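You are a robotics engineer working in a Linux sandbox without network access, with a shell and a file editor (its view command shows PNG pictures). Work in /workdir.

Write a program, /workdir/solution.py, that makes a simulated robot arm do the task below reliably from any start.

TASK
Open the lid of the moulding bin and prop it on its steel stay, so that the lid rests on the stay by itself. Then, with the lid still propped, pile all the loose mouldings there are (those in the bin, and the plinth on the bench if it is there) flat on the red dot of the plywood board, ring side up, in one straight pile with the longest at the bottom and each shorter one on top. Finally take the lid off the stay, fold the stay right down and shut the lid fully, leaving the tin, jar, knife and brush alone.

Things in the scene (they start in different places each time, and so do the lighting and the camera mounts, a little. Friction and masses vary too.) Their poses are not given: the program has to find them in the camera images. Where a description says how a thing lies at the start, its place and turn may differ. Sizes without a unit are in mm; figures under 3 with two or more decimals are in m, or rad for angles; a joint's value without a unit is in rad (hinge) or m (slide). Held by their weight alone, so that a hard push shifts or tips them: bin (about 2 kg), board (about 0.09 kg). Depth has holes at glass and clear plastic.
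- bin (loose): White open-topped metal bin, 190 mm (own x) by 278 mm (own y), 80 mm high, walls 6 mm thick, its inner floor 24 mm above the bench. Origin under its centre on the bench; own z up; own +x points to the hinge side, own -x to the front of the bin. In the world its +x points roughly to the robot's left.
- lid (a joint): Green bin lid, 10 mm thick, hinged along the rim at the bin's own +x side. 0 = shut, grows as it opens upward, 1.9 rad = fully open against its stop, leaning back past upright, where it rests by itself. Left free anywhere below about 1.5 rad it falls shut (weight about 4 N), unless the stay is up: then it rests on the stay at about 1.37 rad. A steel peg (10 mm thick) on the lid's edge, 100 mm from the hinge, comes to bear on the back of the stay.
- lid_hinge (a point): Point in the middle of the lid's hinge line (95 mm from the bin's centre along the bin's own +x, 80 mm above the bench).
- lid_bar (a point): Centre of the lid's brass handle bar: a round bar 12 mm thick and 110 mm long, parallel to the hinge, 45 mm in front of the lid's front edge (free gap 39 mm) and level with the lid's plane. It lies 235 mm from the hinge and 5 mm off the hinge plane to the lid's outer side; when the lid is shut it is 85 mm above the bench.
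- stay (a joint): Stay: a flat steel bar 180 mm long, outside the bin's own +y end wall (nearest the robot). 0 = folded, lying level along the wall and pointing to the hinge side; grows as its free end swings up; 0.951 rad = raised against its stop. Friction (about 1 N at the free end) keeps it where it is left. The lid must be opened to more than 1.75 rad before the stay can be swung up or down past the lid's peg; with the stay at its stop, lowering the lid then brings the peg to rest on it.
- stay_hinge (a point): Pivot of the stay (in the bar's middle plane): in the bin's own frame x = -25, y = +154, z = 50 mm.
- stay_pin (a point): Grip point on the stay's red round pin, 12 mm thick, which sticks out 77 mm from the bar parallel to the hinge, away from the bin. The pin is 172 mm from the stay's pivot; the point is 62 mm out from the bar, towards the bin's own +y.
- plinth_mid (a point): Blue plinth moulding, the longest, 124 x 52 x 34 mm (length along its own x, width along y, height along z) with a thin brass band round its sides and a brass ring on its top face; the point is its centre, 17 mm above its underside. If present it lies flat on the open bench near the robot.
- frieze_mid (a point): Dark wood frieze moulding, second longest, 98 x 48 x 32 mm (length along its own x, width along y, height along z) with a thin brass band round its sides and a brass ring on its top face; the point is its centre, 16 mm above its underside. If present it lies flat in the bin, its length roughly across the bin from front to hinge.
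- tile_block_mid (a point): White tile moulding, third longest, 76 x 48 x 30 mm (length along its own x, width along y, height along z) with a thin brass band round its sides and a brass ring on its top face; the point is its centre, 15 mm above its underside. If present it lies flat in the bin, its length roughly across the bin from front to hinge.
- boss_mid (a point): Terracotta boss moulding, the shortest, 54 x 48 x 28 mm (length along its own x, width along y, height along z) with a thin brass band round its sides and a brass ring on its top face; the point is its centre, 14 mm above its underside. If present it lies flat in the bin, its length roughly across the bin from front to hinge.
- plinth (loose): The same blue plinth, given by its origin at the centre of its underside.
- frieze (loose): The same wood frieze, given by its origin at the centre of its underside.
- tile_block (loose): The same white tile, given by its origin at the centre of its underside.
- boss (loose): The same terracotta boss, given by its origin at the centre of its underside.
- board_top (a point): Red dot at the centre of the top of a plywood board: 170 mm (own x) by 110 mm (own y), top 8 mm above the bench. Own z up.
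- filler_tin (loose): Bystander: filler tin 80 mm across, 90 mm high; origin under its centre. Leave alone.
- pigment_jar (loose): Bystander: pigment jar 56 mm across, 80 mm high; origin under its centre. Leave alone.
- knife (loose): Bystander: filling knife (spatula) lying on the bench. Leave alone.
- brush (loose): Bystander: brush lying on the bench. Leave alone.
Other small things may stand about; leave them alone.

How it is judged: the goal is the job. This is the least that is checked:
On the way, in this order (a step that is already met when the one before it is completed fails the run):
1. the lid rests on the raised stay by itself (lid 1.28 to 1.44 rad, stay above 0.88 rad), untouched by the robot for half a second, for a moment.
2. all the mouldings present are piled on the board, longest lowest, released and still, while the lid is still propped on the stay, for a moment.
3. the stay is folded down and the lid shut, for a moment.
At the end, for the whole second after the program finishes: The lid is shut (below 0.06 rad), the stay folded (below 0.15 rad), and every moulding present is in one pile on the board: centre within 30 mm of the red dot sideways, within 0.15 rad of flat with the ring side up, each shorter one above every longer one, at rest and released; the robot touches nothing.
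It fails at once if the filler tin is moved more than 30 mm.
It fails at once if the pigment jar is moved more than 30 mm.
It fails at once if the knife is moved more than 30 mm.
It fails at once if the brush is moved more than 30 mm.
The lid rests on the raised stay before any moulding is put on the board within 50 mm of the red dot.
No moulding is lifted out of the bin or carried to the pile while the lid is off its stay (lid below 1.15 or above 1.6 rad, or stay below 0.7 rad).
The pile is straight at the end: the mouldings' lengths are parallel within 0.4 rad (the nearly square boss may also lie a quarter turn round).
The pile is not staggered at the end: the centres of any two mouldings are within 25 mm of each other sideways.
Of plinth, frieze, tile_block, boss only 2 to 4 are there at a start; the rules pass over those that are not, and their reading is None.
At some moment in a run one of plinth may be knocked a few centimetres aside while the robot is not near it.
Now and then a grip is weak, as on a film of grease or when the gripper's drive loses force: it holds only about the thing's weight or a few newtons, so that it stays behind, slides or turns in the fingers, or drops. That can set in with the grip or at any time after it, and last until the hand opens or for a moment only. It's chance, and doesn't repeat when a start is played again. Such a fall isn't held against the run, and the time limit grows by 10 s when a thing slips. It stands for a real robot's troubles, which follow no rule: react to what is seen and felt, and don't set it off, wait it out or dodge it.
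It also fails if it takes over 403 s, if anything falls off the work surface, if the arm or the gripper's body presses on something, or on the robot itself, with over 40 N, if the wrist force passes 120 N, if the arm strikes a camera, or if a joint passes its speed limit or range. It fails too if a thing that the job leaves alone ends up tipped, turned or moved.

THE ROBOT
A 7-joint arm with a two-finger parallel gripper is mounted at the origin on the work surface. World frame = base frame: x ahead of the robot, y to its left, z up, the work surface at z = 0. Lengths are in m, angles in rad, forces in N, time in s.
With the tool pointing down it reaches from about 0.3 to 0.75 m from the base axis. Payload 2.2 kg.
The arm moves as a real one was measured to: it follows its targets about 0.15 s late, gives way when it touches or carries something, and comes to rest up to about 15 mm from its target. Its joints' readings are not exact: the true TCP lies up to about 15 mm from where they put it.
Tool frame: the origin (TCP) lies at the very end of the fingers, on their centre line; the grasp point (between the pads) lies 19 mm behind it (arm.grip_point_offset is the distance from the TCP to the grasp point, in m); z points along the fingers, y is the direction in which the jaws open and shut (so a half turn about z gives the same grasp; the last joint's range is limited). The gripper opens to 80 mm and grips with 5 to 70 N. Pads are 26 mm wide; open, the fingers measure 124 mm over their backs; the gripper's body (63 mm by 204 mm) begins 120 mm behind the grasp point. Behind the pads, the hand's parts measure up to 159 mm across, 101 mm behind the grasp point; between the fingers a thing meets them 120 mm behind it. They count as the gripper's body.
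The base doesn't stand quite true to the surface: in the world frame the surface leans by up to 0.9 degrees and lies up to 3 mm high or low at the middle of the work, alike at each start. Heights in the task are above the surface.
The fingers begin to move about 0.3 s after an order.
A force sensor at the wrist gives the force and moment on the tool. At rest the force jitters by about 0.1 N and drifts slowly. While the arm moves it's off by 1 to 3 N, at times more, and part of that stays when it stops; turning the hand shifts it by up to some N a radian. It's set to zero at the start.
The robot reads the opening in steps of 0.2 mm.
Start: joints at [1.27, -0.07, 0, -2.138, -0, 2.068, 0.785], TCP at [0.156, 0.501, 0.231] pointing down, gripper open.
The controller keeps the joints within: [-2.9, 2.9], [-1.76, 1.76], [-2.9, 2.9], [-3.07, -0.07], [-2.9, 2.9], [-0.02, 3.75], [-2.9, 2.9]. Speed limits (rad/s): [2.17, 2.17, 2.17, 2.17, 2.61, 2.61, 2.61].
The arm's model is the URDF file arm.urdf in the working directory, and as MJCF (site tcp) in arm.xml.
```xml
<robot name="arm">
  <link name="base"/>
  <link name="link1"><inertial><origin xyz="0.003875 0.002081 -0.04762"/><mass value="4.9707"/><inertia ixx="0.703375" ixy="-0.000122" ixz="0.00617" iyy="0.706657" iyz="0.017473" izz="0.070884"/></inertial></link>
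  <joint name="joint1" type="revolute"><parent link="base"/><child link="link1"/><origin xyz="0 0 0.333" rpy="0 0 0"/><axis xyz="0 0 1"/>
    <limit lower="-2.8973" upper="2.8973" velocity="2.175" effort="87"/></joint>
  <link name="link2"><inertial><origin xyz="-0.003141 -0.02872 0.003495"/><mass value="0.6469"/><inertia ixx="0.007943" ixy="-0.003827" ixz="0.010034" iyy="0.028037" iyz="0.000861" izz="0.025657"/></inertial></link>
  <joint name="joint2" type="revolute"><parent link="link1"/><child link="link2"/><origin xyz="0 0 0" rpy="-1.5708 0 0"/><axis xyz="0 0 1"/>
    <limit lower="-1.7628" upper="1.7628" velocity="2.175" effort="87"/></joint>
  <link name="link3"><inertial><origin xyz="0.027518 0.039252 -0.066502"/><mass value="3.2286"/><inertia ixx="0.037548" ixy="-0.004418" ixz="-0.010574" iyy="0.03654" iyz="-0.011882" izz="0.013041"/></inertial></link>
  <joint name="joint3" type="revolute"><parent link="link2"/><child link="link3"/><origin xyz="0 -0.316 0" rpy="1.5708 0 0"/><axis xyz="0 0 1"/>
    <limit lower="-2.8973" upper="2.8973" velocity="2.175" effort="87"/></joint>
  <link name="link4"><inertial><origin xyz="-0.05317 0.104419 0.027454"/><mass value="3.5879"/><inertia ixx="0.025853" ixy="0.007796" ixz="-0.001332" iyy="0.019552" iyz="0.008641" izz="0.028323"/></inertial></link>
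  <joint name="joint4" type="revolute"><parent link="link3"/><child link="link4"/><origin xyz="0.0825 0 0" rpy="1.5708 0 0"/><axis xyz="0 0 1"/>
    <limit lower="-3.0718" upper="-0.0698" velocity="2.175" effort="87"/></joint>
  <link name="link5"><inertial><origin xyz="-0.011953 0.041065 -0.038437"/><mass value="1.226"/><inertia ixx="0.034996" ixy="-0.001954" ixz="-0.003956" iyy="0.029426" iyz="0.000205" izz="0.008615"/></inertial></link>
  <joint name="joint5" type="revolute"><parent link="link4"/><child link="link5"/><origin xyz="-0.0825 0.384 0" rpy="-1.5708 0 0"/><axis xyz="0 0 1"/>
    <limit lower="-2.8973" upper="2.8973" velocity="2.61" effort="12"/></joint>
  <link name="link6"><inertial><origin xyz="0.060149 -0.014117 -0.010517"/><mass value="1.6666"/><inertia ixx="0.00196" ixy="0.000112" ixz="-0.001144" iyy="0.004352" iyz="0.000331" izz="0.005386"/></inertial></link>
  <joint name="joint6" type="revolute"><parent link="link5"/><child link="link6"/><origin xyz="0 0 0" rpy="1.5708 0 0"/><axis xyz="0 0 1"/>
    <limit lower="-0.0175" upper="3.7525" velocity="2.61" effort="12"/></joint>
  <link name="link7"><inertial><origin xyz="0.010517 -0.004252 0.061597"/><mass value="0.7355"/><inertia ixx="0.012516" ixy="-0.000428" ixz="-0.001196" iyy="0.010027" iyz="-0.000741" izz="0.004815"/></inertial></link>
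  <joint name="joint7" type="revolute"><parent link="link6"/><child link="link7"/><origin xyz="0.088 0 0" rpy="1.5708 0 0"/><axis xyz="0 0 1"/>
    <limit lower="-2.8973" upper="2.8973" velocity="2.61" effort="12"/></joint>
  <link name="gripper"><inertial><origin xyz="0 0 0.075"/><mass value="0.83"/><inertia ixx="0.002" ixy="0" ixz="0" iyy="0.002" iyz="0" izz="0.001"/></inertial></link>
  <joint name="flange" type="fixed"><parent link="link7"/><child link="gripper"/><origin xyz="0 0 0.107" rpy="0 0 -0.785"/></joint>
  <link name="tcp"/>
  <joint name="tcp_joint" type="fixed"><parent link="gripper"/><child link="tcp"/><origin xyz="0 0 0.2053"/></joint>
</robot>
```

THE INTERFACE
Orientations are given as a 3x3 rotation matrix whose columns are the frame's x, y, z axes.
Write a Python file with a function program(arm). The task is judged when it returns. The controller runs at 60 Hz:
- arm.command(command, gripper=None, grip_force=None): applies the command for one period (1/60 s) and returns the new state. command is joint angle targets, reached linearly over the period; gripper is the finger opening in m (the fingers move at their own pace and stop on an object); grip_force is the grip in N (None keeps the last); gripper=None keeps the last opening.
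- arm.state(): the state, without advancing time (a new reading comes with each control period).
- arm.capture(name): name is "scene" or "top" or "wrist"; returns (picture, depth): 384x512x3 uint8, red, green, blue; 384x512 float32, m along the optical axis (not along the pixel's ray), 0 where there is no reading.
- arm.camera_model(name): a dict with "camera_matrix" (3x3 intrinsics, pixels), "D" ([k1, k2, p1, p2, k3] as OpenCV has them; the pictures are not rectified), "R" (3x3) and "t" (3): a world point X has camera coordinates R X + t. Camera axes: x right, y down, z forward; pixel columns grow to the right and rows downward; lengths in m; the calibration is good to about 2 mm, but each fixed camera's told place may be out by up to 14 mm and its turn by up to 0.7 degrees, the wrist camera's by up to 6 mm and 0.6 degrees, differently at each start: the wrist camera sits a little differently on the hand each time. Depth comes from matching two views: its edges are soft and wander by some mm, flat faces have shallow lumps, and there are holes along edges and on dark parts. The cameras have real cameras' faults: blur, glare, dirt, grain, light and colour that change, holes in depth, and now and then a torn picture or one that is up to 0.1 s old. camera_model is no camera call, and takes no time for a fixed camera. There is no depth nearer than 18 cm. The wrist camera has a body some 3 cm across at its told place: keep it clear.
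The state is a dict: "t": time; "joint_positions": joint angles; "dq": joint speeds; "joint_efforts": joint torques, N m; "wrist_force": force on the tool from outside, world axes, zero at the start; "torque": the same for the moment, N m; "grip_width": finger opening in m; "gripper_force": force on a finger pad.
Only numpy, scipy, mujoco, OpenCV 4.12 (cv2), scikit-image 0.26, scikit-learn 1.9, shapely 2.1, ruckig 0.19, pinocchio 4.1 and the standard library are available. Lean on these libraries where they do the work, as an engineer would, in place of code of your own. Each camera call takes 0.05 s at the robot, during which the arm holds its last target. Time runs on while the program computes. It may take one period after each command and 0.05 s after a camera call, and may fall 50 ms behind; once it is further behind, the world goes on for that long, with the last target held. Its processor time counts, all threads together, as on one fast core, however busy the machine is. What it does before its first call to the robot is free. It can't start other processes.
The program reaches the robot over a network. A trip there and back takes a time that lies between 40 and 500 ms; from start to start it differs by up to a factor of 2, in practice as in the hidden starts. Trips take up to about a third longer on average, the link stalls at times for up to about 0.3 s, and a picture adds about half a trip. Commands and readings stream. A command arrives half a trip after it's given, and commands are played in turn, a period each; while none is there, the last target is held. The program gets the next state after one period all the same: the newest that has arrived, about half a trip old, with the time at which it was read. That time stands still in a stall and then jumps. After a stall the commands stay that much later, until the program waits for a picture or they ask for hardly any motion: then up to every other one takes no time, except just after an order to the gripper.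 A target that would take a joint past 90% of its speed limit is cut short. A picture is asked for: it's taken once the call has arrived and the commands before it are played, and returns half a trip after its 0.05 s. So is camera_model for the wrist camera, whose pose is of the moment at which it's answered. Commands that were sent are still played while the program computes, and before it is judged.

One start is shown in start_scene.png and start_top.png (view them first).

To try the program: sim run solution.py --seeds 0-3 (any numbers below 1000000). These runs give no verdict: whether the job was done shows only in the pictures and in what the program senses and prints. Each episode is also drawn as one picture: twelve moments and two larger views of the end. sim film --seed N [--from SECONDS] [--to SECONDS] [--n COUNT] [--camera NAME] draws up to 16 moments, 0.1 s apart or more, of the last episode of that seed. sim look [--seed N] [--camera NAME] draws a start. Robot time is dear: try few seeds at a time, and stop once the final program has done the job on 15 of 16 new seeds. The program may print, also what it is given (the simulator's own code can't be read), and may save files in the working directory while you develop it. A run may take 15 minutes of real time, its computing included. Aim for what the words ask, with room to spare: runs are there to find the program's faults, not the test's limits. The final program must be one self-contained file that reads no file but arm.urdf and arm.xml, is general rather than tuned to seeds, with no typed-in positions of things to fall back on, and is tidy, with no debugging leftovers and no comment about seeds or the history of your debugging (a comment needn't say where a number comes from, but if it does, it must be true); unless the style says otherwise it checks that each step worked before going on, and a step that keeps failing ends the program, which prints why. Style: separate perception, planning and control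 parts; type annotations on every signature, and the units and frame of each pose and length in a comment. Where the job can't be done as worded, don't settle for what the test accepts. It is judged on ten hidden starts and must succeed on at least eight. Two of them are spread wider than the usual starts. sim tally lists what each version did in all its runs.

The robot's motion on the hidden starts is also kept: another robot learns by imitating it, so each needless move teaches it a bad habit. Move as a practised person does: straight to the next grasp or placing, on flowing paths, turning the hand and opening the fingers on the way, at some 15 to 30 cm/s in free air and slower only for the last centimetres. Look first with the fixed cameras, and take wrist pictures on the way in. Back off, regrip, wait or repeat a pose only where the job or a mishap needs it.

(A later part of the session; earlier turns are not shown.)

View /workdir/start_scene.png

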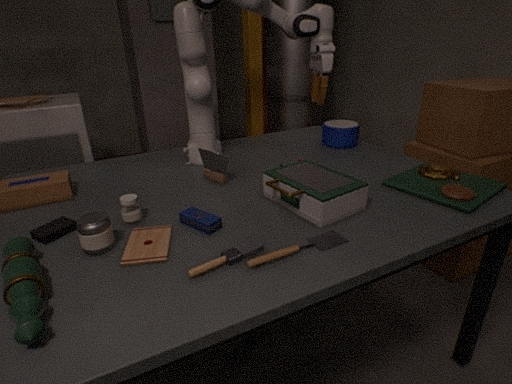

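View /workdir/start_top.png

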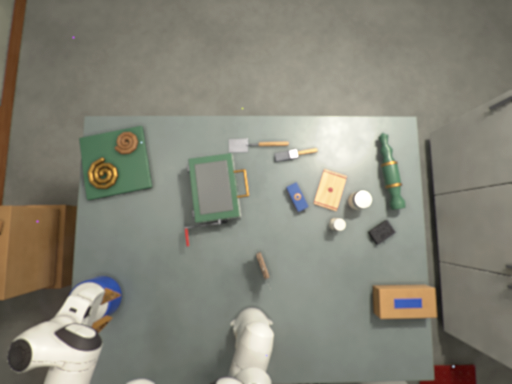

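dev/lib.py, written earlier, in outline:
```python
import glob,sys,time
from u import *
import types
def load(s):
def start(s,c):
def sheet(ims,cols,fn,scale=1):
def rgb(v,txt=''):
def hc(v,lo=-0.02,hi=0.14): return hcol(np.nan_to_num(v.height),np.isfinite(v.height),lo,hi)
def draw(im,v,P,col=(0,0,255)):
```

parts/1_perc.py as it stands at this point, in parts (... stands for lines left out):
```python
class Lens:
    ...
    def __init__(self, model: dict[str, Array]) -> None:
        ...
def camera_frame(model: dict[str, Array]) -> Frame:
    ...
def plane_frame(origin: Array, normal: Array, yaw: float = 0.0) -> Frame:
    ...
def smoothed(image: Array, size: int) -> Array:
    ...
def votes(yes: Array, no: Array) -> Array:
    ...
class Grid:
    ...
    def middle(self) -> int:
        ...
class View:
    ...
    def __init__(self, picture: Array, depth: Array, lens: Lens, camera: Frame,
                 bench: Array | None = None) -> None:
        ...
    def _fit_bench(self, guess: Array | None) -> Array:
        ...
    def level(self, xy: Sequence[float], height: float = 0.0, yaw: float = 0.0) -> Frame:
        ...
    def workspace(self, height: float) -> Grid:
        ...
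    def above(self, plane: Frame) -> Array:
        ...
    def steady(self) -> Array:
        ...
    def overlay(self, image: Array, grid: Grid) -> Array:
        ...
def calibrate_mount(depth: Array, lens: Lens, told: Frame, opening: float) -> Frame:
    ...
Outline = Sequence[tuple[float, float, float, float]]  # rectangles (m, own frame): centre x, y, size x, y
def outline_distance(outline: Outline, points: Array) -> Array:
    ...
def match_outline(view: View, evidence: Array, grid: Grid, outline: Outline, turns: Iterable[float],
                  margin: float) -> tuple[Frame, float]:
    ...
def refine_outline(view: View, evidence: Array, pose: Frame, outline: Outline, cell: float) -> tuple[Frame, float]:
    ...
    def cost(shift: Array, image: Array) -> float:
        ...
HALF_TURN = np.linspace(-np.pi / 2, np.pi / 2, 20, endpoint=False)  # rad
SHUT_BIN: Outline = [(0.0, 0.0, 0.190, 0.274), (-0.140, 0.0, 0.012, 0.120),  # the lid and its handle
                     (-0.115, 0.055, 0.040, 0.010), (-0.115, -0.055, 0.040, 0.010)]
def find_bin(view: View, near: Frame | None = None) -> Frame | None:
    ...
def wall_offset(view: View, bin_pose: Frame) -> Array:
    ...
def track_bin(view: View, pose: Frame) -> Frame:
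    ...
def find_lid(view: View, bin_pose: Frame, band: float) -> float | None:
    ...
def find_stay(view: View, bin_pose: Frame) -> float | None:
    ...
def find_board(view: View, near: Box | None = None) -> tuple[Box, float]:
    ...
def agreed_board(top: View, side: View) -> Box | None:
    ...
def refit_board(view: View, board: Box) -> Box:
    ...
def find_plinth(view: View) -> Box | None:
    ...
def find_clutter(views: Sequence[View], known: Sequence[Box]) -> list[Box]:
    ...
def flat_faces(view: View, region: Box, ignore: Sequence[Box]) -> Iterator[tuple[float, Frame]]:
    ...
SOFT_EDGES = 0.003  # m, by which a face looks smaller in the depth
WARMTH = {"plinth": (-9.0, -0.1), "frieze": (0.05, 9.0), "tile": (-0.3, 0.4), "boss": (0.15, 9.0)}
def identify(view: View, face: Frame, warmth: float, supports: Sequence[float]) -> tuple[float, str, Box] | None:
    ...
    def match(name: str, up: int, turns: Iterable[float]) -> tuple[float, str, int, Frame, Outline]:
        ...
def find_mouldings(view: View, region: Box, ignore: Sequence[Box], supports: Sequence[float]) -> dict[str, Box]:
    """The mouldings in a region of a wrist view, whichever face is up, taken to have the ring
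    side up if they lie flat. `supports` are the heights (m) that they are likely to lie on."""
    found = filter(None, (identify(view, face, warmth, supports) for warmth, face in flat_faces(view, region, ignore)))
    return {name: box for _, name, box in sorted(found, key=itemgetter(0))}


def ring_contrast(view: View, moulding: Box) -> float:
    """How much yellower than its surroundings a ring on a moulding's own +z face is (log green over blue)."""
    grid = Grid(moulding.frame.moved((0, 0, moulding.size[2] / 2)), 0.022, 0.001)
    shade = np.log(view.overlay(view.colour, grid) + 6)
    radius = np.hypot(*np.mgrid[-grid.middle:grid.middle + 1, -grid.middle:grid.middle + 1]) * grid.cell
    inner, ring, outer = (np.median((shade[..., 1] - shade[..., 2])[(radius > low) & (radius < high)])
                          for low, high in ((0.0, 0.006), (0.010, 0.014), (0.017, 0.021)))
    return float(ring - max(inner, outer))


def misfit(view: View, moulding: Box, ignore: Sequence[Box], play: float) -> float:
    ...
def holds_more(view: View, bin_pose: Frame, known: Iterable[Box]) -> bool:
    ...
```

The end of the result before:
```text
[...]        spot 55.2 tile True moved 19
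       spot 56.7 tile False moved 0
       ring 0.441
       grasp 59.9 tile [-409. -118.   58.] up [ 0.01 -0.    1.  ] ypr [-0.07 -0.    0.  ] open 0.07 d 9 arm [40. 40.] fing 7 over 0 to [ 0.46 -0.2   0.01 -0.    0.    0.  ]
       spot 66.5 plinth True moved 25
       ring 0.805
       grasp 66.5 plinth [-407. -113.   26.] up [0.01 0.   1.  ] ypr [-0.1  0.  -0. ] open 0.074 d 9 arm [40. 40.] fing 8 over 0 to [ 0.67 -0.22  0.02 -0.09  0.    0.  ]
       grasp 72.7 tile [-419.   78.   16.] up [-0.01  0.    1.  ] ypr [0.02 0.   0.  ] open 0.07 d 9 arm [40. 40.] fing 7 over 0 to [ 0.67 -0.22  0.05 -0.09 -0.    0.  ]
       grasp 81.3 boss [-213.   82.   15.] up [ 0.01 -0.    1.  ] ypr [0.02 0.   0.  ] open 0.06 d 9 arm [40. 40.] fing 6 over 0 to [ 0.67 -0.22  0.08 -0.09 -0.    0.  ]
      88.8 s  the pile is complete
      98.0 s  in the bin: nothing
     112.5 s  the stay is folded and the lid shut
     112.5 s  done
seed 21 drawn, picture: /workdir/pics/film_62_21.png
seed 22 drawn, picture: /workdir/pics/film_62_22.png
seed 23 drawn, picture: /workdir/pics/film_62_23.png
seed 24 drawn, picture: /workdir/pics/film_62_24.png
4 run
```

```bash
cd /workdir && cat > /tmp/f.py <<'E'
import sys; sys.path.insert(0,'dev')
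from lib import *
ims=[]
for s,a,b in (('21',36,54),('23',37,54),('24',38,60)):
    R,V=load(s);row=[]
    for i,v in enumerate(V):
        if a<v.t<b and v.name=='wrist': row.append(rgb(v,'%s #%d %.1f'%(s,i,v.t)))
    ims+=(row+[row[0]*0]*7)[:7]
sheet(ims,7,'pics/a.png',0.55)
E
OMP_NUM_THREADS=1 python3 /tmp/f.py; sim film --seed 23 --from 38 --to 49 --n 12 --camera scene
```

View /workdir/pics/a.png

```text
picture: /workdir/pics/part_3_23.png
```

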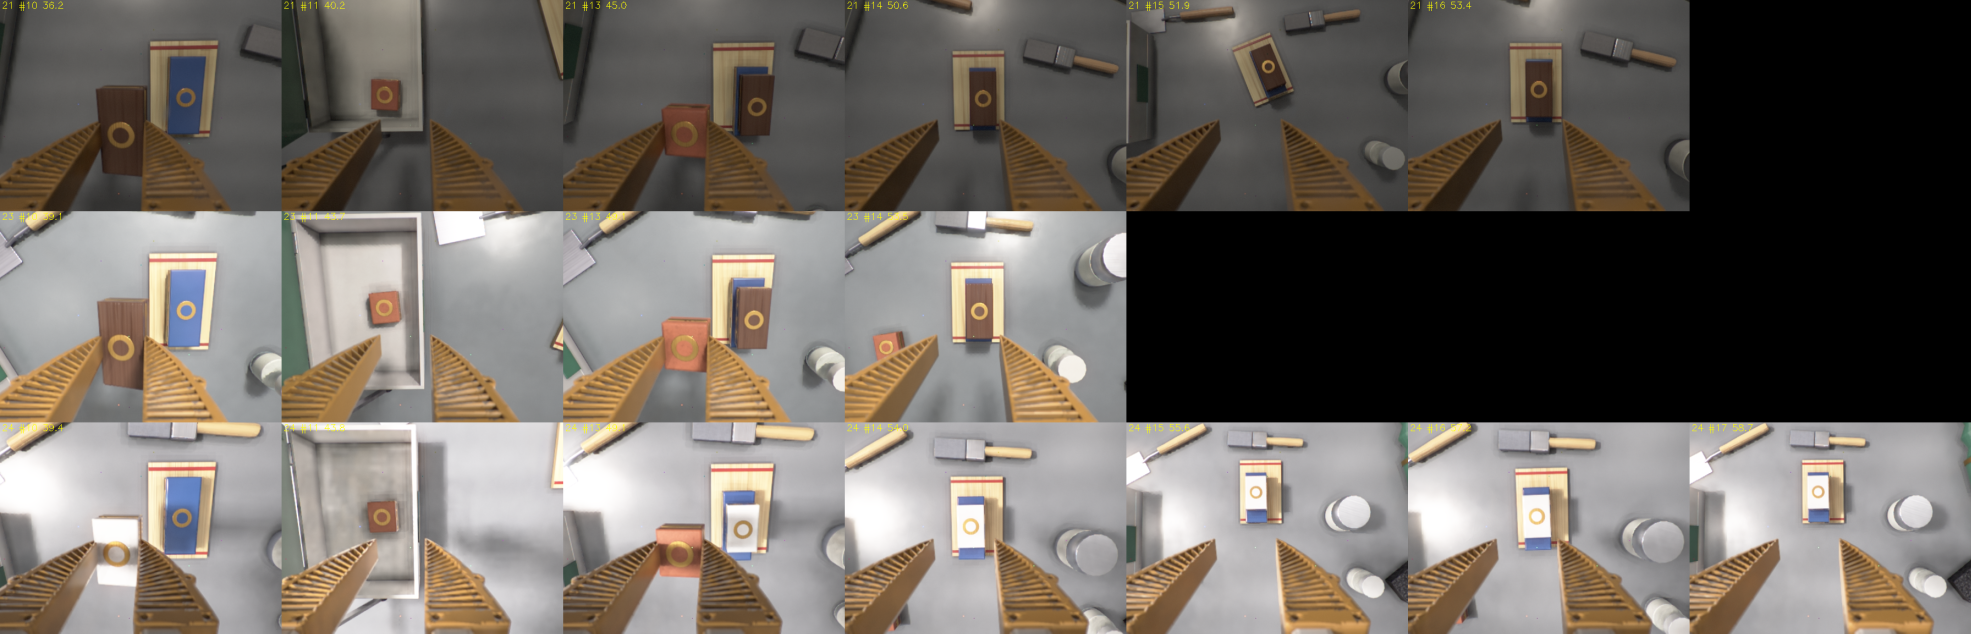

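View /workdir/pics/part_3_23.png

```bash
cd /workdir && cat > /tmp/g.py <<'E'
import sys; sys.path.insert(0,'dev')
from lib import *
ims=[]
for s,c in (('21',(.65,-.11)),('23',(.62,-.24)),('24',(.67,-.22))):
    R,V=load(s);row=[]
    for i,v in enumerate(V):
        if v.name=='top':
            im=np.ascontiguousarray(v.overlay(v.colour,Grid(v.level(c,0.04),.13,.001))[...,::-1].astype(np.uint8));cv2.putText(im,'%s %.1f'%(s,v.t),(3,15),0,.5,(0,255,255));row.append(im)
    ims+=(row+[row[0]*0]*6)[:6]
    L=R['log'];t=np.array([l[2]['t'] for l in L]);F=np.array([l[2]['wrist_force'] for l in L])
    k=(t>35)&(t<45)
    for l in [L[i] for i in np.nonzero(k)[0][::15]]:
        if s=='23': print(round(l[2]['t'],2),AM.tool(l[2]['joint_positions']+JOINT_OFFSETS).origin.round(3),l[2]['wrist_force'].round(1),round(l[2]['grip_width'],4))
sheet(ims,6,'pics/a.png',1)
E
OMP_NUM_THREADS=1 python3 /tmp/g.py
```

View /workdir/pics/a.png

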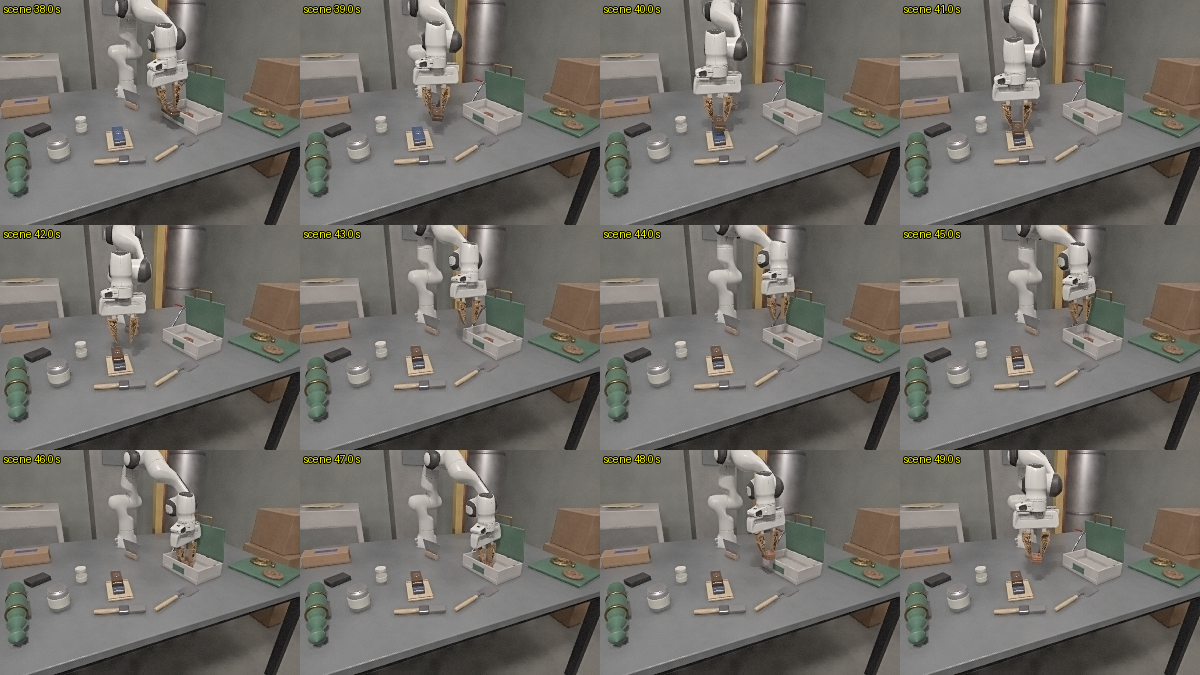

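```text
35.02 [0.634 0.165 0.14 ] [-0.  -1.7 -1.1] 0.06
35.28 [0.644 0.183 0.108] [-0.1 -3.1 -0.1] 0.06
35.51 [0.644 0.189 0.074] [-1.1 -0.9 -0.2] 0.06
35.77 [0.644 0.192 0.057] [-0.4 -2.2 -0.7] 0.06
36.02 [0.643 0.195 0.049] [-0.7 -1.4 -0.5] 0.06
36.27 [0.643 0.195 0.048] [-1.1 -2.3  0.9] 0.0462
36.53 [0.643 0.195 0.048] [-1.  -2.4  0.8] 0.0462
36.77 [0.643 0.195 0.048] [-1.1 -2.5  0.7] 0.0462
37.02 [0.644 0.192 0.061] [-0.5 -1.7 -3.6] 0.0462
37.27 [0.647 0.182 0.102] [-0.9 -1.7 -2.3] 0.0462
37.51 [0.646 0.163 0.126] [ 1.5  0.  -0.4] 0.0462
37.76 [0.639 0.097 0.128] [-0.9 -3.   0.2] 0.0462
38.02 [0.632 0.027 0.128] [-1.  -2.9 -2.6] 0.0462
38.28 [ 0.624 -0.043  0.128] [-0.6 -2.3 -2.1] 0.0462
38.52 [ 0.617 -0.105  0.128] [-1.2 -3.2 -1.2] 0.0462
39.17 [ 0.612 -0.143  0.129] [-1.1 -2.4 -1.5] 0.0462
39.39 [ 0.612 -0.143  0.13 ] [-1.2 -2.2 -1.6] 0.0462
39.66 [ 0.613 -0.156  0.126] [-1.1  0.8 -1.3] 0.0462
39.73 [ 0.613 -0.171  0.122] [-1.4 -0.5 -0.6] 0.0462
40.15 [ 0.621 -0.23   0.091] [-1.1 -1.8 -2.7] 0.0462
40.4 [ 0.623 -0.229  0.086] [-1.3 -2.3 -1.1] 0.0462
40.66 [ 0.619 -0.235  0.071] [-2.7 -2.2  4.5] 0.0462
40.91 [ 0.619 -0.235  0.071] [-2.7 -2.4  4.5] 0.0462
41.16 [ 0.619 -0.234  0.066] [-1.1 -2.1 -0.1] 0.0612
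41.41 [ 0.619 -0.235  0.065] [-1.2 -2.5  0.4] 0.0621
41.65 [ 0.62  -0.235  0.069] [-0.9 -2.9 -0.2] 0.0621
41.91 [ 0.62  -0.225  0.104] [-1.4 -5.5  1.3] 0.0612
42.16 [ 0.608 -0.163  0.118] [-0.8  0.3  0.2] 0.0561
42.4 [ 0.595 -0.101  0.129] [-1.5 -3.7  0. ] 0.0559
42.65 [ 0.582 -0.035  0.14 ] [-1.5 -2.7 -1.2] 0.0559
42.91 [0.568 0.032 0.152] [-0.9 -2.1 -0.1] 0.0559
43.16 [0.555 0.097 0.163] [-1.4 -1.6  0.9] 0.0559
44.42 [0.548 0.124 0.168] [-0.8 -2.3  0.3] 0.0559
44.68 [0.548 0.124 0.168] [-1.2 -1.9  0.3] 0.0559
44.92 [0.557 0.129 0.162] [-0.1 -2.6  0.1] 0.0599
```

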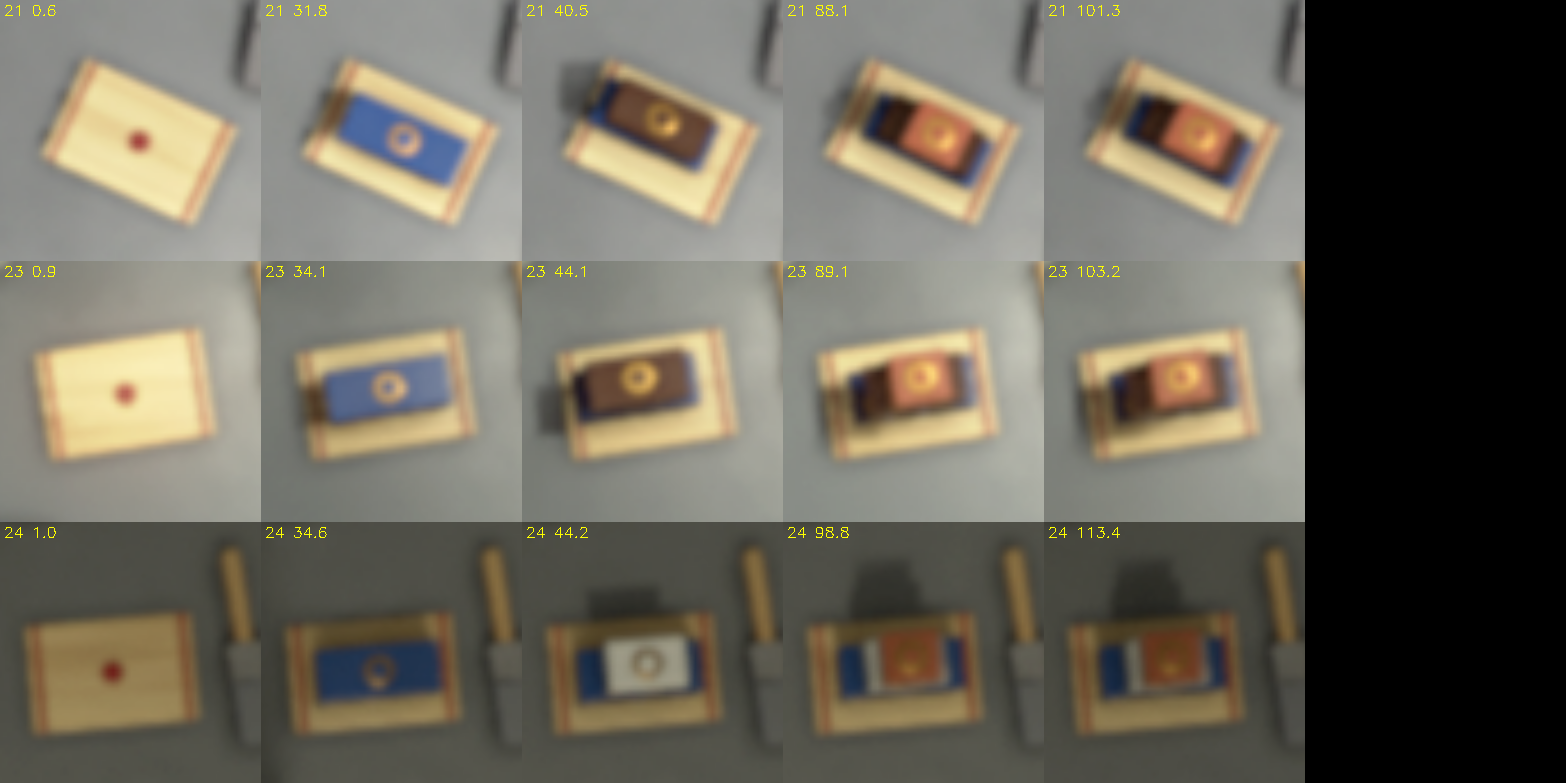

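```bash
cd /workdir && cat > /tmp/h.py <<'E'
import sys; sys.path.insert(0,'dev')
from lib import *
for s,i,c in (('21',14,(.65,-.11)),('24',14,(.67,-.22)),('24',16,(.67,-.22)),('23',14,(.62,-.24))):
    R,V=load(s);v=V[i];reg=Box(v.level(c),(.28,.28,.4));sup=[0,.024,.008]
    print(s,i)
    for w,f in flat_faces(v,reg,[]):
        r=identify(v,f,w,sup)
        print('  face',f.origin.round(3),f.axes[:,2].round(3),round(w,2),r and (round(r[0],2),r[1],r[2].frame.axes[2].round(2)))
        if r is None:
            off=smoothed(v.above(f),3);ev=votes(abs(off)<.0013,np.isfinite(off))
            print('     ',[(n,round(match_outline(v,ev,Grid(f,.09,.003),[(0,0,M[0]-.003,M[1]-.003)],(0,np.pi/2),.008)[1],2)) for n,M in MOULDINGS.items()])
E
OMP_NUM_THREADS=1 python3 /tmp/h.py
```

```text
21 14
  face [ 0.646 -0.13   0.079] [0.007 0.007 1.   ] 0.51 None
      [('plinth', 0.55), ('frieze', 0.66), ('tile', 0.63), ('boss', 0.66)]
24 14
  face [ 0.798 -0.236  0.022] [ 0.007 -0.001  1.   ] 0.02 None
      [('plinth', 0.26), ('frieze', 0.37), ('tile', 0.43), ('boss', 0.58)]
  face [ 0.792 -0.307  0.021] [-0.124  0.027  0.992] 0.36 None
      [('plinth', 0.22), ('frieze', 0.29), ('tile', 0.31), ('boss', 0.32)]
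  face [ 0.65  -0.211  0.076] [ 0.007 -0.001  1.   ] 0.01 None
      [('plinth', 0.44), ('frieze', 0.52), ('tile', 0.64), ('boss', 0.61)]
24 16
  face [ 0.796 -0.262  0.02 ] [ 0.01  -0.001  1.   ] 0.03 None
      [('plinth', 0.31), ('frieze', 0.4), ('tile', 0.46), ('boss', 0.62)]
  face [ 0.647 -0.213  0.074] [ 0.01  -0.001  1.   ] 0.02 None
      [('plinth', 0.45), ('frieze', 0.53), ('tile', 0.67), ('boss', 0.62)]
23 14
  face [ 0.605 -0.238  0.08 ] [0.017 0.004 1.   ] 0.47 (np.float64(0.71), 'frieze', array([0.02, 0.01, 1.  ]))
```

```bash
cd /workdir && python3 - <<'E'
p='parts/1_perc.py';s=open(p).read()
s=s.replace('''def ring_contrast(''','''def track_top(view: View, moulding: Box, cell: float) -> Frame | None:
    """The own frame of a flat moulding that has slid a little at its height, from its outline
    sampled every `cell` (m). None if it is not there."""
    size, yaw = moulding.size, moulding.frame.yaw
    height = view.level(moulding.centre).to_own(moulding.centre)[2] + size[2] / 2
    evidence = votes(np.abs(view.height - height) < 0.014, view.height < height)
    outline = [(0.0, 0.0, size[0] - SOFT_EDGES, size[1] - SOFT_EDGES)]
    grid = Grid(view.level(moulding.centre, height, yaw), size[0] / 2 + 0.06, 0.003)
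    top, score = match_outline(view, evidence, grid, outline, np.linspace(-0.4, 0.4, 9), 0.012)
    if score < 0.4:
        return None
    top = refine_outline(view, evidence, top, outline, cell)[0]
    return moulding.frame.moved(moulding.frame.to_own(top.origin) * (1, 1, 0), top.yaw - yaw)


def ring_contrast(''')
open(p,'w').write(s)
E
cat > /tmp/i.py <<'E'
import sys; sys.path.insert(0,'dev')
from lib import *
sc=[]
_m=S.match_outline
def mo(*a):
    r=_m(*a);sc.append(r[1]);return r
S.match_outline=mo
for s in sys.argv[1:]:
    R,V=load(s);b=find_bin(V[3],find_bin(V[1]));ot=b.origin-find_bin(V[1]).origin
    bd=find_board(V[1])[0];bt=bd.centre+ot;bd=Box(Frame(bt,bd.frame.axes),bd.size)
    W=[find_board(v,bd) for v in V[3:] if v.name=='wrist'];bd=max(W,key=lambda w:w[1])[0]
    o=[]
    for i,v in enumerate(V):
        if i<6 or v.name=='scene': continue
        if v.name=='top': v=View(*R['shots'][i][1:3],v.lens,Frame(v.camera.origin+ot+(bd.centre-bt)*(1,1,0),v.camera.axes))
        k=(np.linalg.norm(v.points[...,:2]-bd.centre[:2],axis=2)<0.02)
        if k.sum()<20: continue
        h=np.nanmedian(v.height[k])
        if h<0.03: continue
        best=None
        for n,M in MOULDINGS.items():
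            t=time.process_time();f=track_top(v,Box(Frame(V[3].level(bd.centre,h-M[2]/2).origin if v.name!='top' else v.level(bd.centre,h-M[2]/2).origin,bd.frame.axes),M),0.0025 if v.name=='top' else .001);t=time.process_time()-t
            if f is not None and (best is None or sc[-1]>best[0]): best=(sc[-1],n,f)
        o.append('%s%d %s'%(v.name[0].upper() if v.name=='top' else 'w',v.t,'-' if best is None else '%s%.2f(%d,%d,%.2f)'%(best[1][:2],best[0],*(1000*bd.frame.to_own(best[2].origin)[:2]).round(),wrap(best[2].yaw-bd.frame.yaw))))
    print(s,round(t,3),' '.join(o))
E
OMP_NUM_THREADS=1 python3 /tmp/i.py 8 9 10 11 12 13 14 15 16 17 18 21 22 23 24
```

```text
Traceback (most recent call last):
  File "/tmp/i.py", line 22, in <module>
    t=time.process_time();f=track_top(v,Box(Frame(V[3].level(bd.centre,h-M[2]/2).origin if v.name!='top' else v.level(bd.centre,h-M[2]/2).origin,bd.frame.axes),M),0.0025 if v.name=='top' else .001);t=time.process_time()-t
                                                                                           ^^^^^^
AttributeError: 'View' object has no attribute 'name'
```

```bash
cd /workdir && sed -i "s/if v.name=='top': v=View(\(.*\))$/if v.name=='top': tt=v.t;v=View(\1);v.name='top';v.t=tt/" /tmp/i.py && OMP_NUM_THREADS=1 python3 /tmp/i.py 8 9 10 11 12 13 14 15 16 17 18 21 22 23 24
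```

```text
8 0.008 w31 pl0.87(35,32,-0.00) w33 pl0.77(32,30,0.00) w39 pl0.82(3,-3,0.01) T39 pl0.83(-6,1,0.02) w43 pl0.84(1,2,0.01) w46 ti0.79(2,-5,0.00) w53 ti0.67(0,7,-0.00) T53 ti0.82(-3,1,-0.04) w66 ti0.81(1,1,0.00) T67 ti0.80(-2,0,-0.01)
9 0.008 w32 pl0.83(-3,1,0.01) w33 pl0.77(-3,9,0.02) w40 ti0.74(-3,-1,0.00) w42 ti0.70(2,8,0.03) w48 bo0.71(-1,-1,0.00) w55 bo0.44(30,11,0.03) w68 bo0.76(-8,-6,0.03)
10 0.009 w33 pl0.83(-3,3,0.01) w43 bo0.74(2,4,0.04)
11 0.01 w31 pl0.75(1,1,0.04) T31 pl0.82(1,-2,0.03) w49 pl0.82(1,3,0.02) w52 ti0.77(1,-1,0.00) w59 fr0.64(2,9,0.01) T59 ti0.78(-3,-4,-0.00) w72 ti0.81(1,4,0.03) T73 bo0.74(12,-4,-0.00)
12 0.011 w31 pl0.85(-1,1,-0.00) w45 bo0.74(1,1,-0.02)
13 0.01 w33 pl0.84(-3,-2,-0.00) w42 fr0.74(-2,-4,0.00) w63 pl0.50(0,-2,0.00)
14 0.01 w31 pl0.84(-2,-1,-0.01) w33 pl0.84(-3,-1,0.00) w39 ti0.73(-2,-2,-0.00) w46 ti0.71(-2,11,-0.00) w59 ti0.83(-2,3,0.00)
15 0.011 T31 pl0.81(0,3,0.00) w45 pl0.75(-1,8,0.00) w48 pl0.84(2,3,-0.01) w51 ti0.77(1,0,0.00) T59 ti0.84(0,3,0.00) w72 ti0.71(5,10,-0.02) T72 ti0.81(1,4,-0.10)
16 0.011 T33 ti0.77(-5,-4,0.02) w39 ti0.82(0,2,0.04) w42 bo0.78(-1,-3,0.05) T50 bo0.80(-3,-3,0.03) T64 bo0.78(-6,-1,0.00)
17 0.01 T32 pl0.79(-4,-1,-0.00) w36 pl0.82(-2,3,-0.01) T40 fr0.79(-3,-3,0.00) w45 fr0.78(-2,1,-0.00) w48 bo0.77(-2,-2,-0.01) T55 bo0.80(-2,-1,-0.10) w68 bo0.62(-9,9,-0.01) T68 bo0.81(-2,0,-0.09)
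18 0.01 T33 pl0.83(-7,7,-0.02) w37 pl0.85(-7,9,0.00) T42 fr0.77(-9,4,0.03) w46 fr0.81(-5,7,0.00) w50 bo0.76(-6,2,-0.01) w51 bo0.78(-7,3,0.00) w57 fr0.78(-6,2,-0.00) w64 pl0.90(-7,5,0.01) w74 pl0.83(3,2,0.02) w78 fr0.66(0,5,0.00) w82 fr0.76(5,-4,0.01) w85 bo0.76(5,-3,0.02) T92 bo0.81(0,0,0.10) w106 bo0.44(1,19,0.48) T106 bo0.80(2,1,-0.12)
21 0.01 T31 pl0.81(-1,-1,-0.00) w36 pl0.86(0,3,0.00) T40 pl0.69(-5,-14,0.02) w45 fr0.80(-14,-8,0.02) w50 fr0.68(-16,-13,0.01) w51 fr0.81(-16,-13,-0.00) w53 fr0.76(-16,-13,0.01) w59 pl0.79(-17,-11,0.00) w65 pl0.84(2,-1,0.03) w68 pl0.85(3,3,0.03) w77 fr0.79(0,2,0.03) w80 bo0.76(1,-3,0.03) T88 bo0.76(1,-3,-0.00) w101 bo0.41(2,10,0.04) T101 bo0.75(0,-3,-0.00)
22 0.01 w34 fr0.58(2,12,-0.01) T34 fr0.77(8,0,0.00) w39 fr0.81(1,4,-0.00) w42 bo0.81(0,-1,0.01) T50 bo0.82(5,2,0.05) w64 bo0.76(1,-1,0.01) T65 bo0.83(4,3,0.00)
23 0.009 T34 pl0.81(-6,-2,-0.02) w39 pl0.86(-1,2,-0.00) T44 fr0.72(-22,-6,0.01) w49 fr0.77(-14,-3,-0.01) w53 fr0.70(-16,-8,-0.00) w60 pl0.84(-15,-4,-0.01) w70 pl0.85(2,5,0.00) w74 fr0.69(-3,9,0.00) w78 fr0.81(0,4,-0.00) w81 bo0.78(-1,-1,-0.01) T89 bo0.79(-5,-1,-0.03) T103 bo0.76(-5,-1,-0.08)
24 0.008 T34 pl0.78(-1,8,-0.04) w39 pl0.85(0,7,-0.01) T44 ti0.82(-4,6,-0.00) w49 ti0.78(-14,11,0.02) w54 ti0.67(-17,7,-0.00) w55 ti0.78(-21,7,-0.00) w57 ti0.71(-18,8,0.02) w58 ti0.66(-22,7,0.03) w60 ti0.75(-18,8,0.00) w66 pl0.79(-22,10,-0.01) w77 pl0.83(2,3,0.00) w85 ti0.75(2,4,-0.02) w89 bo0.75(0,-1,0.00) T98 bo0.71(-3,3,-0.00) T113 bo0.78(-2,5,-0.09)
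```

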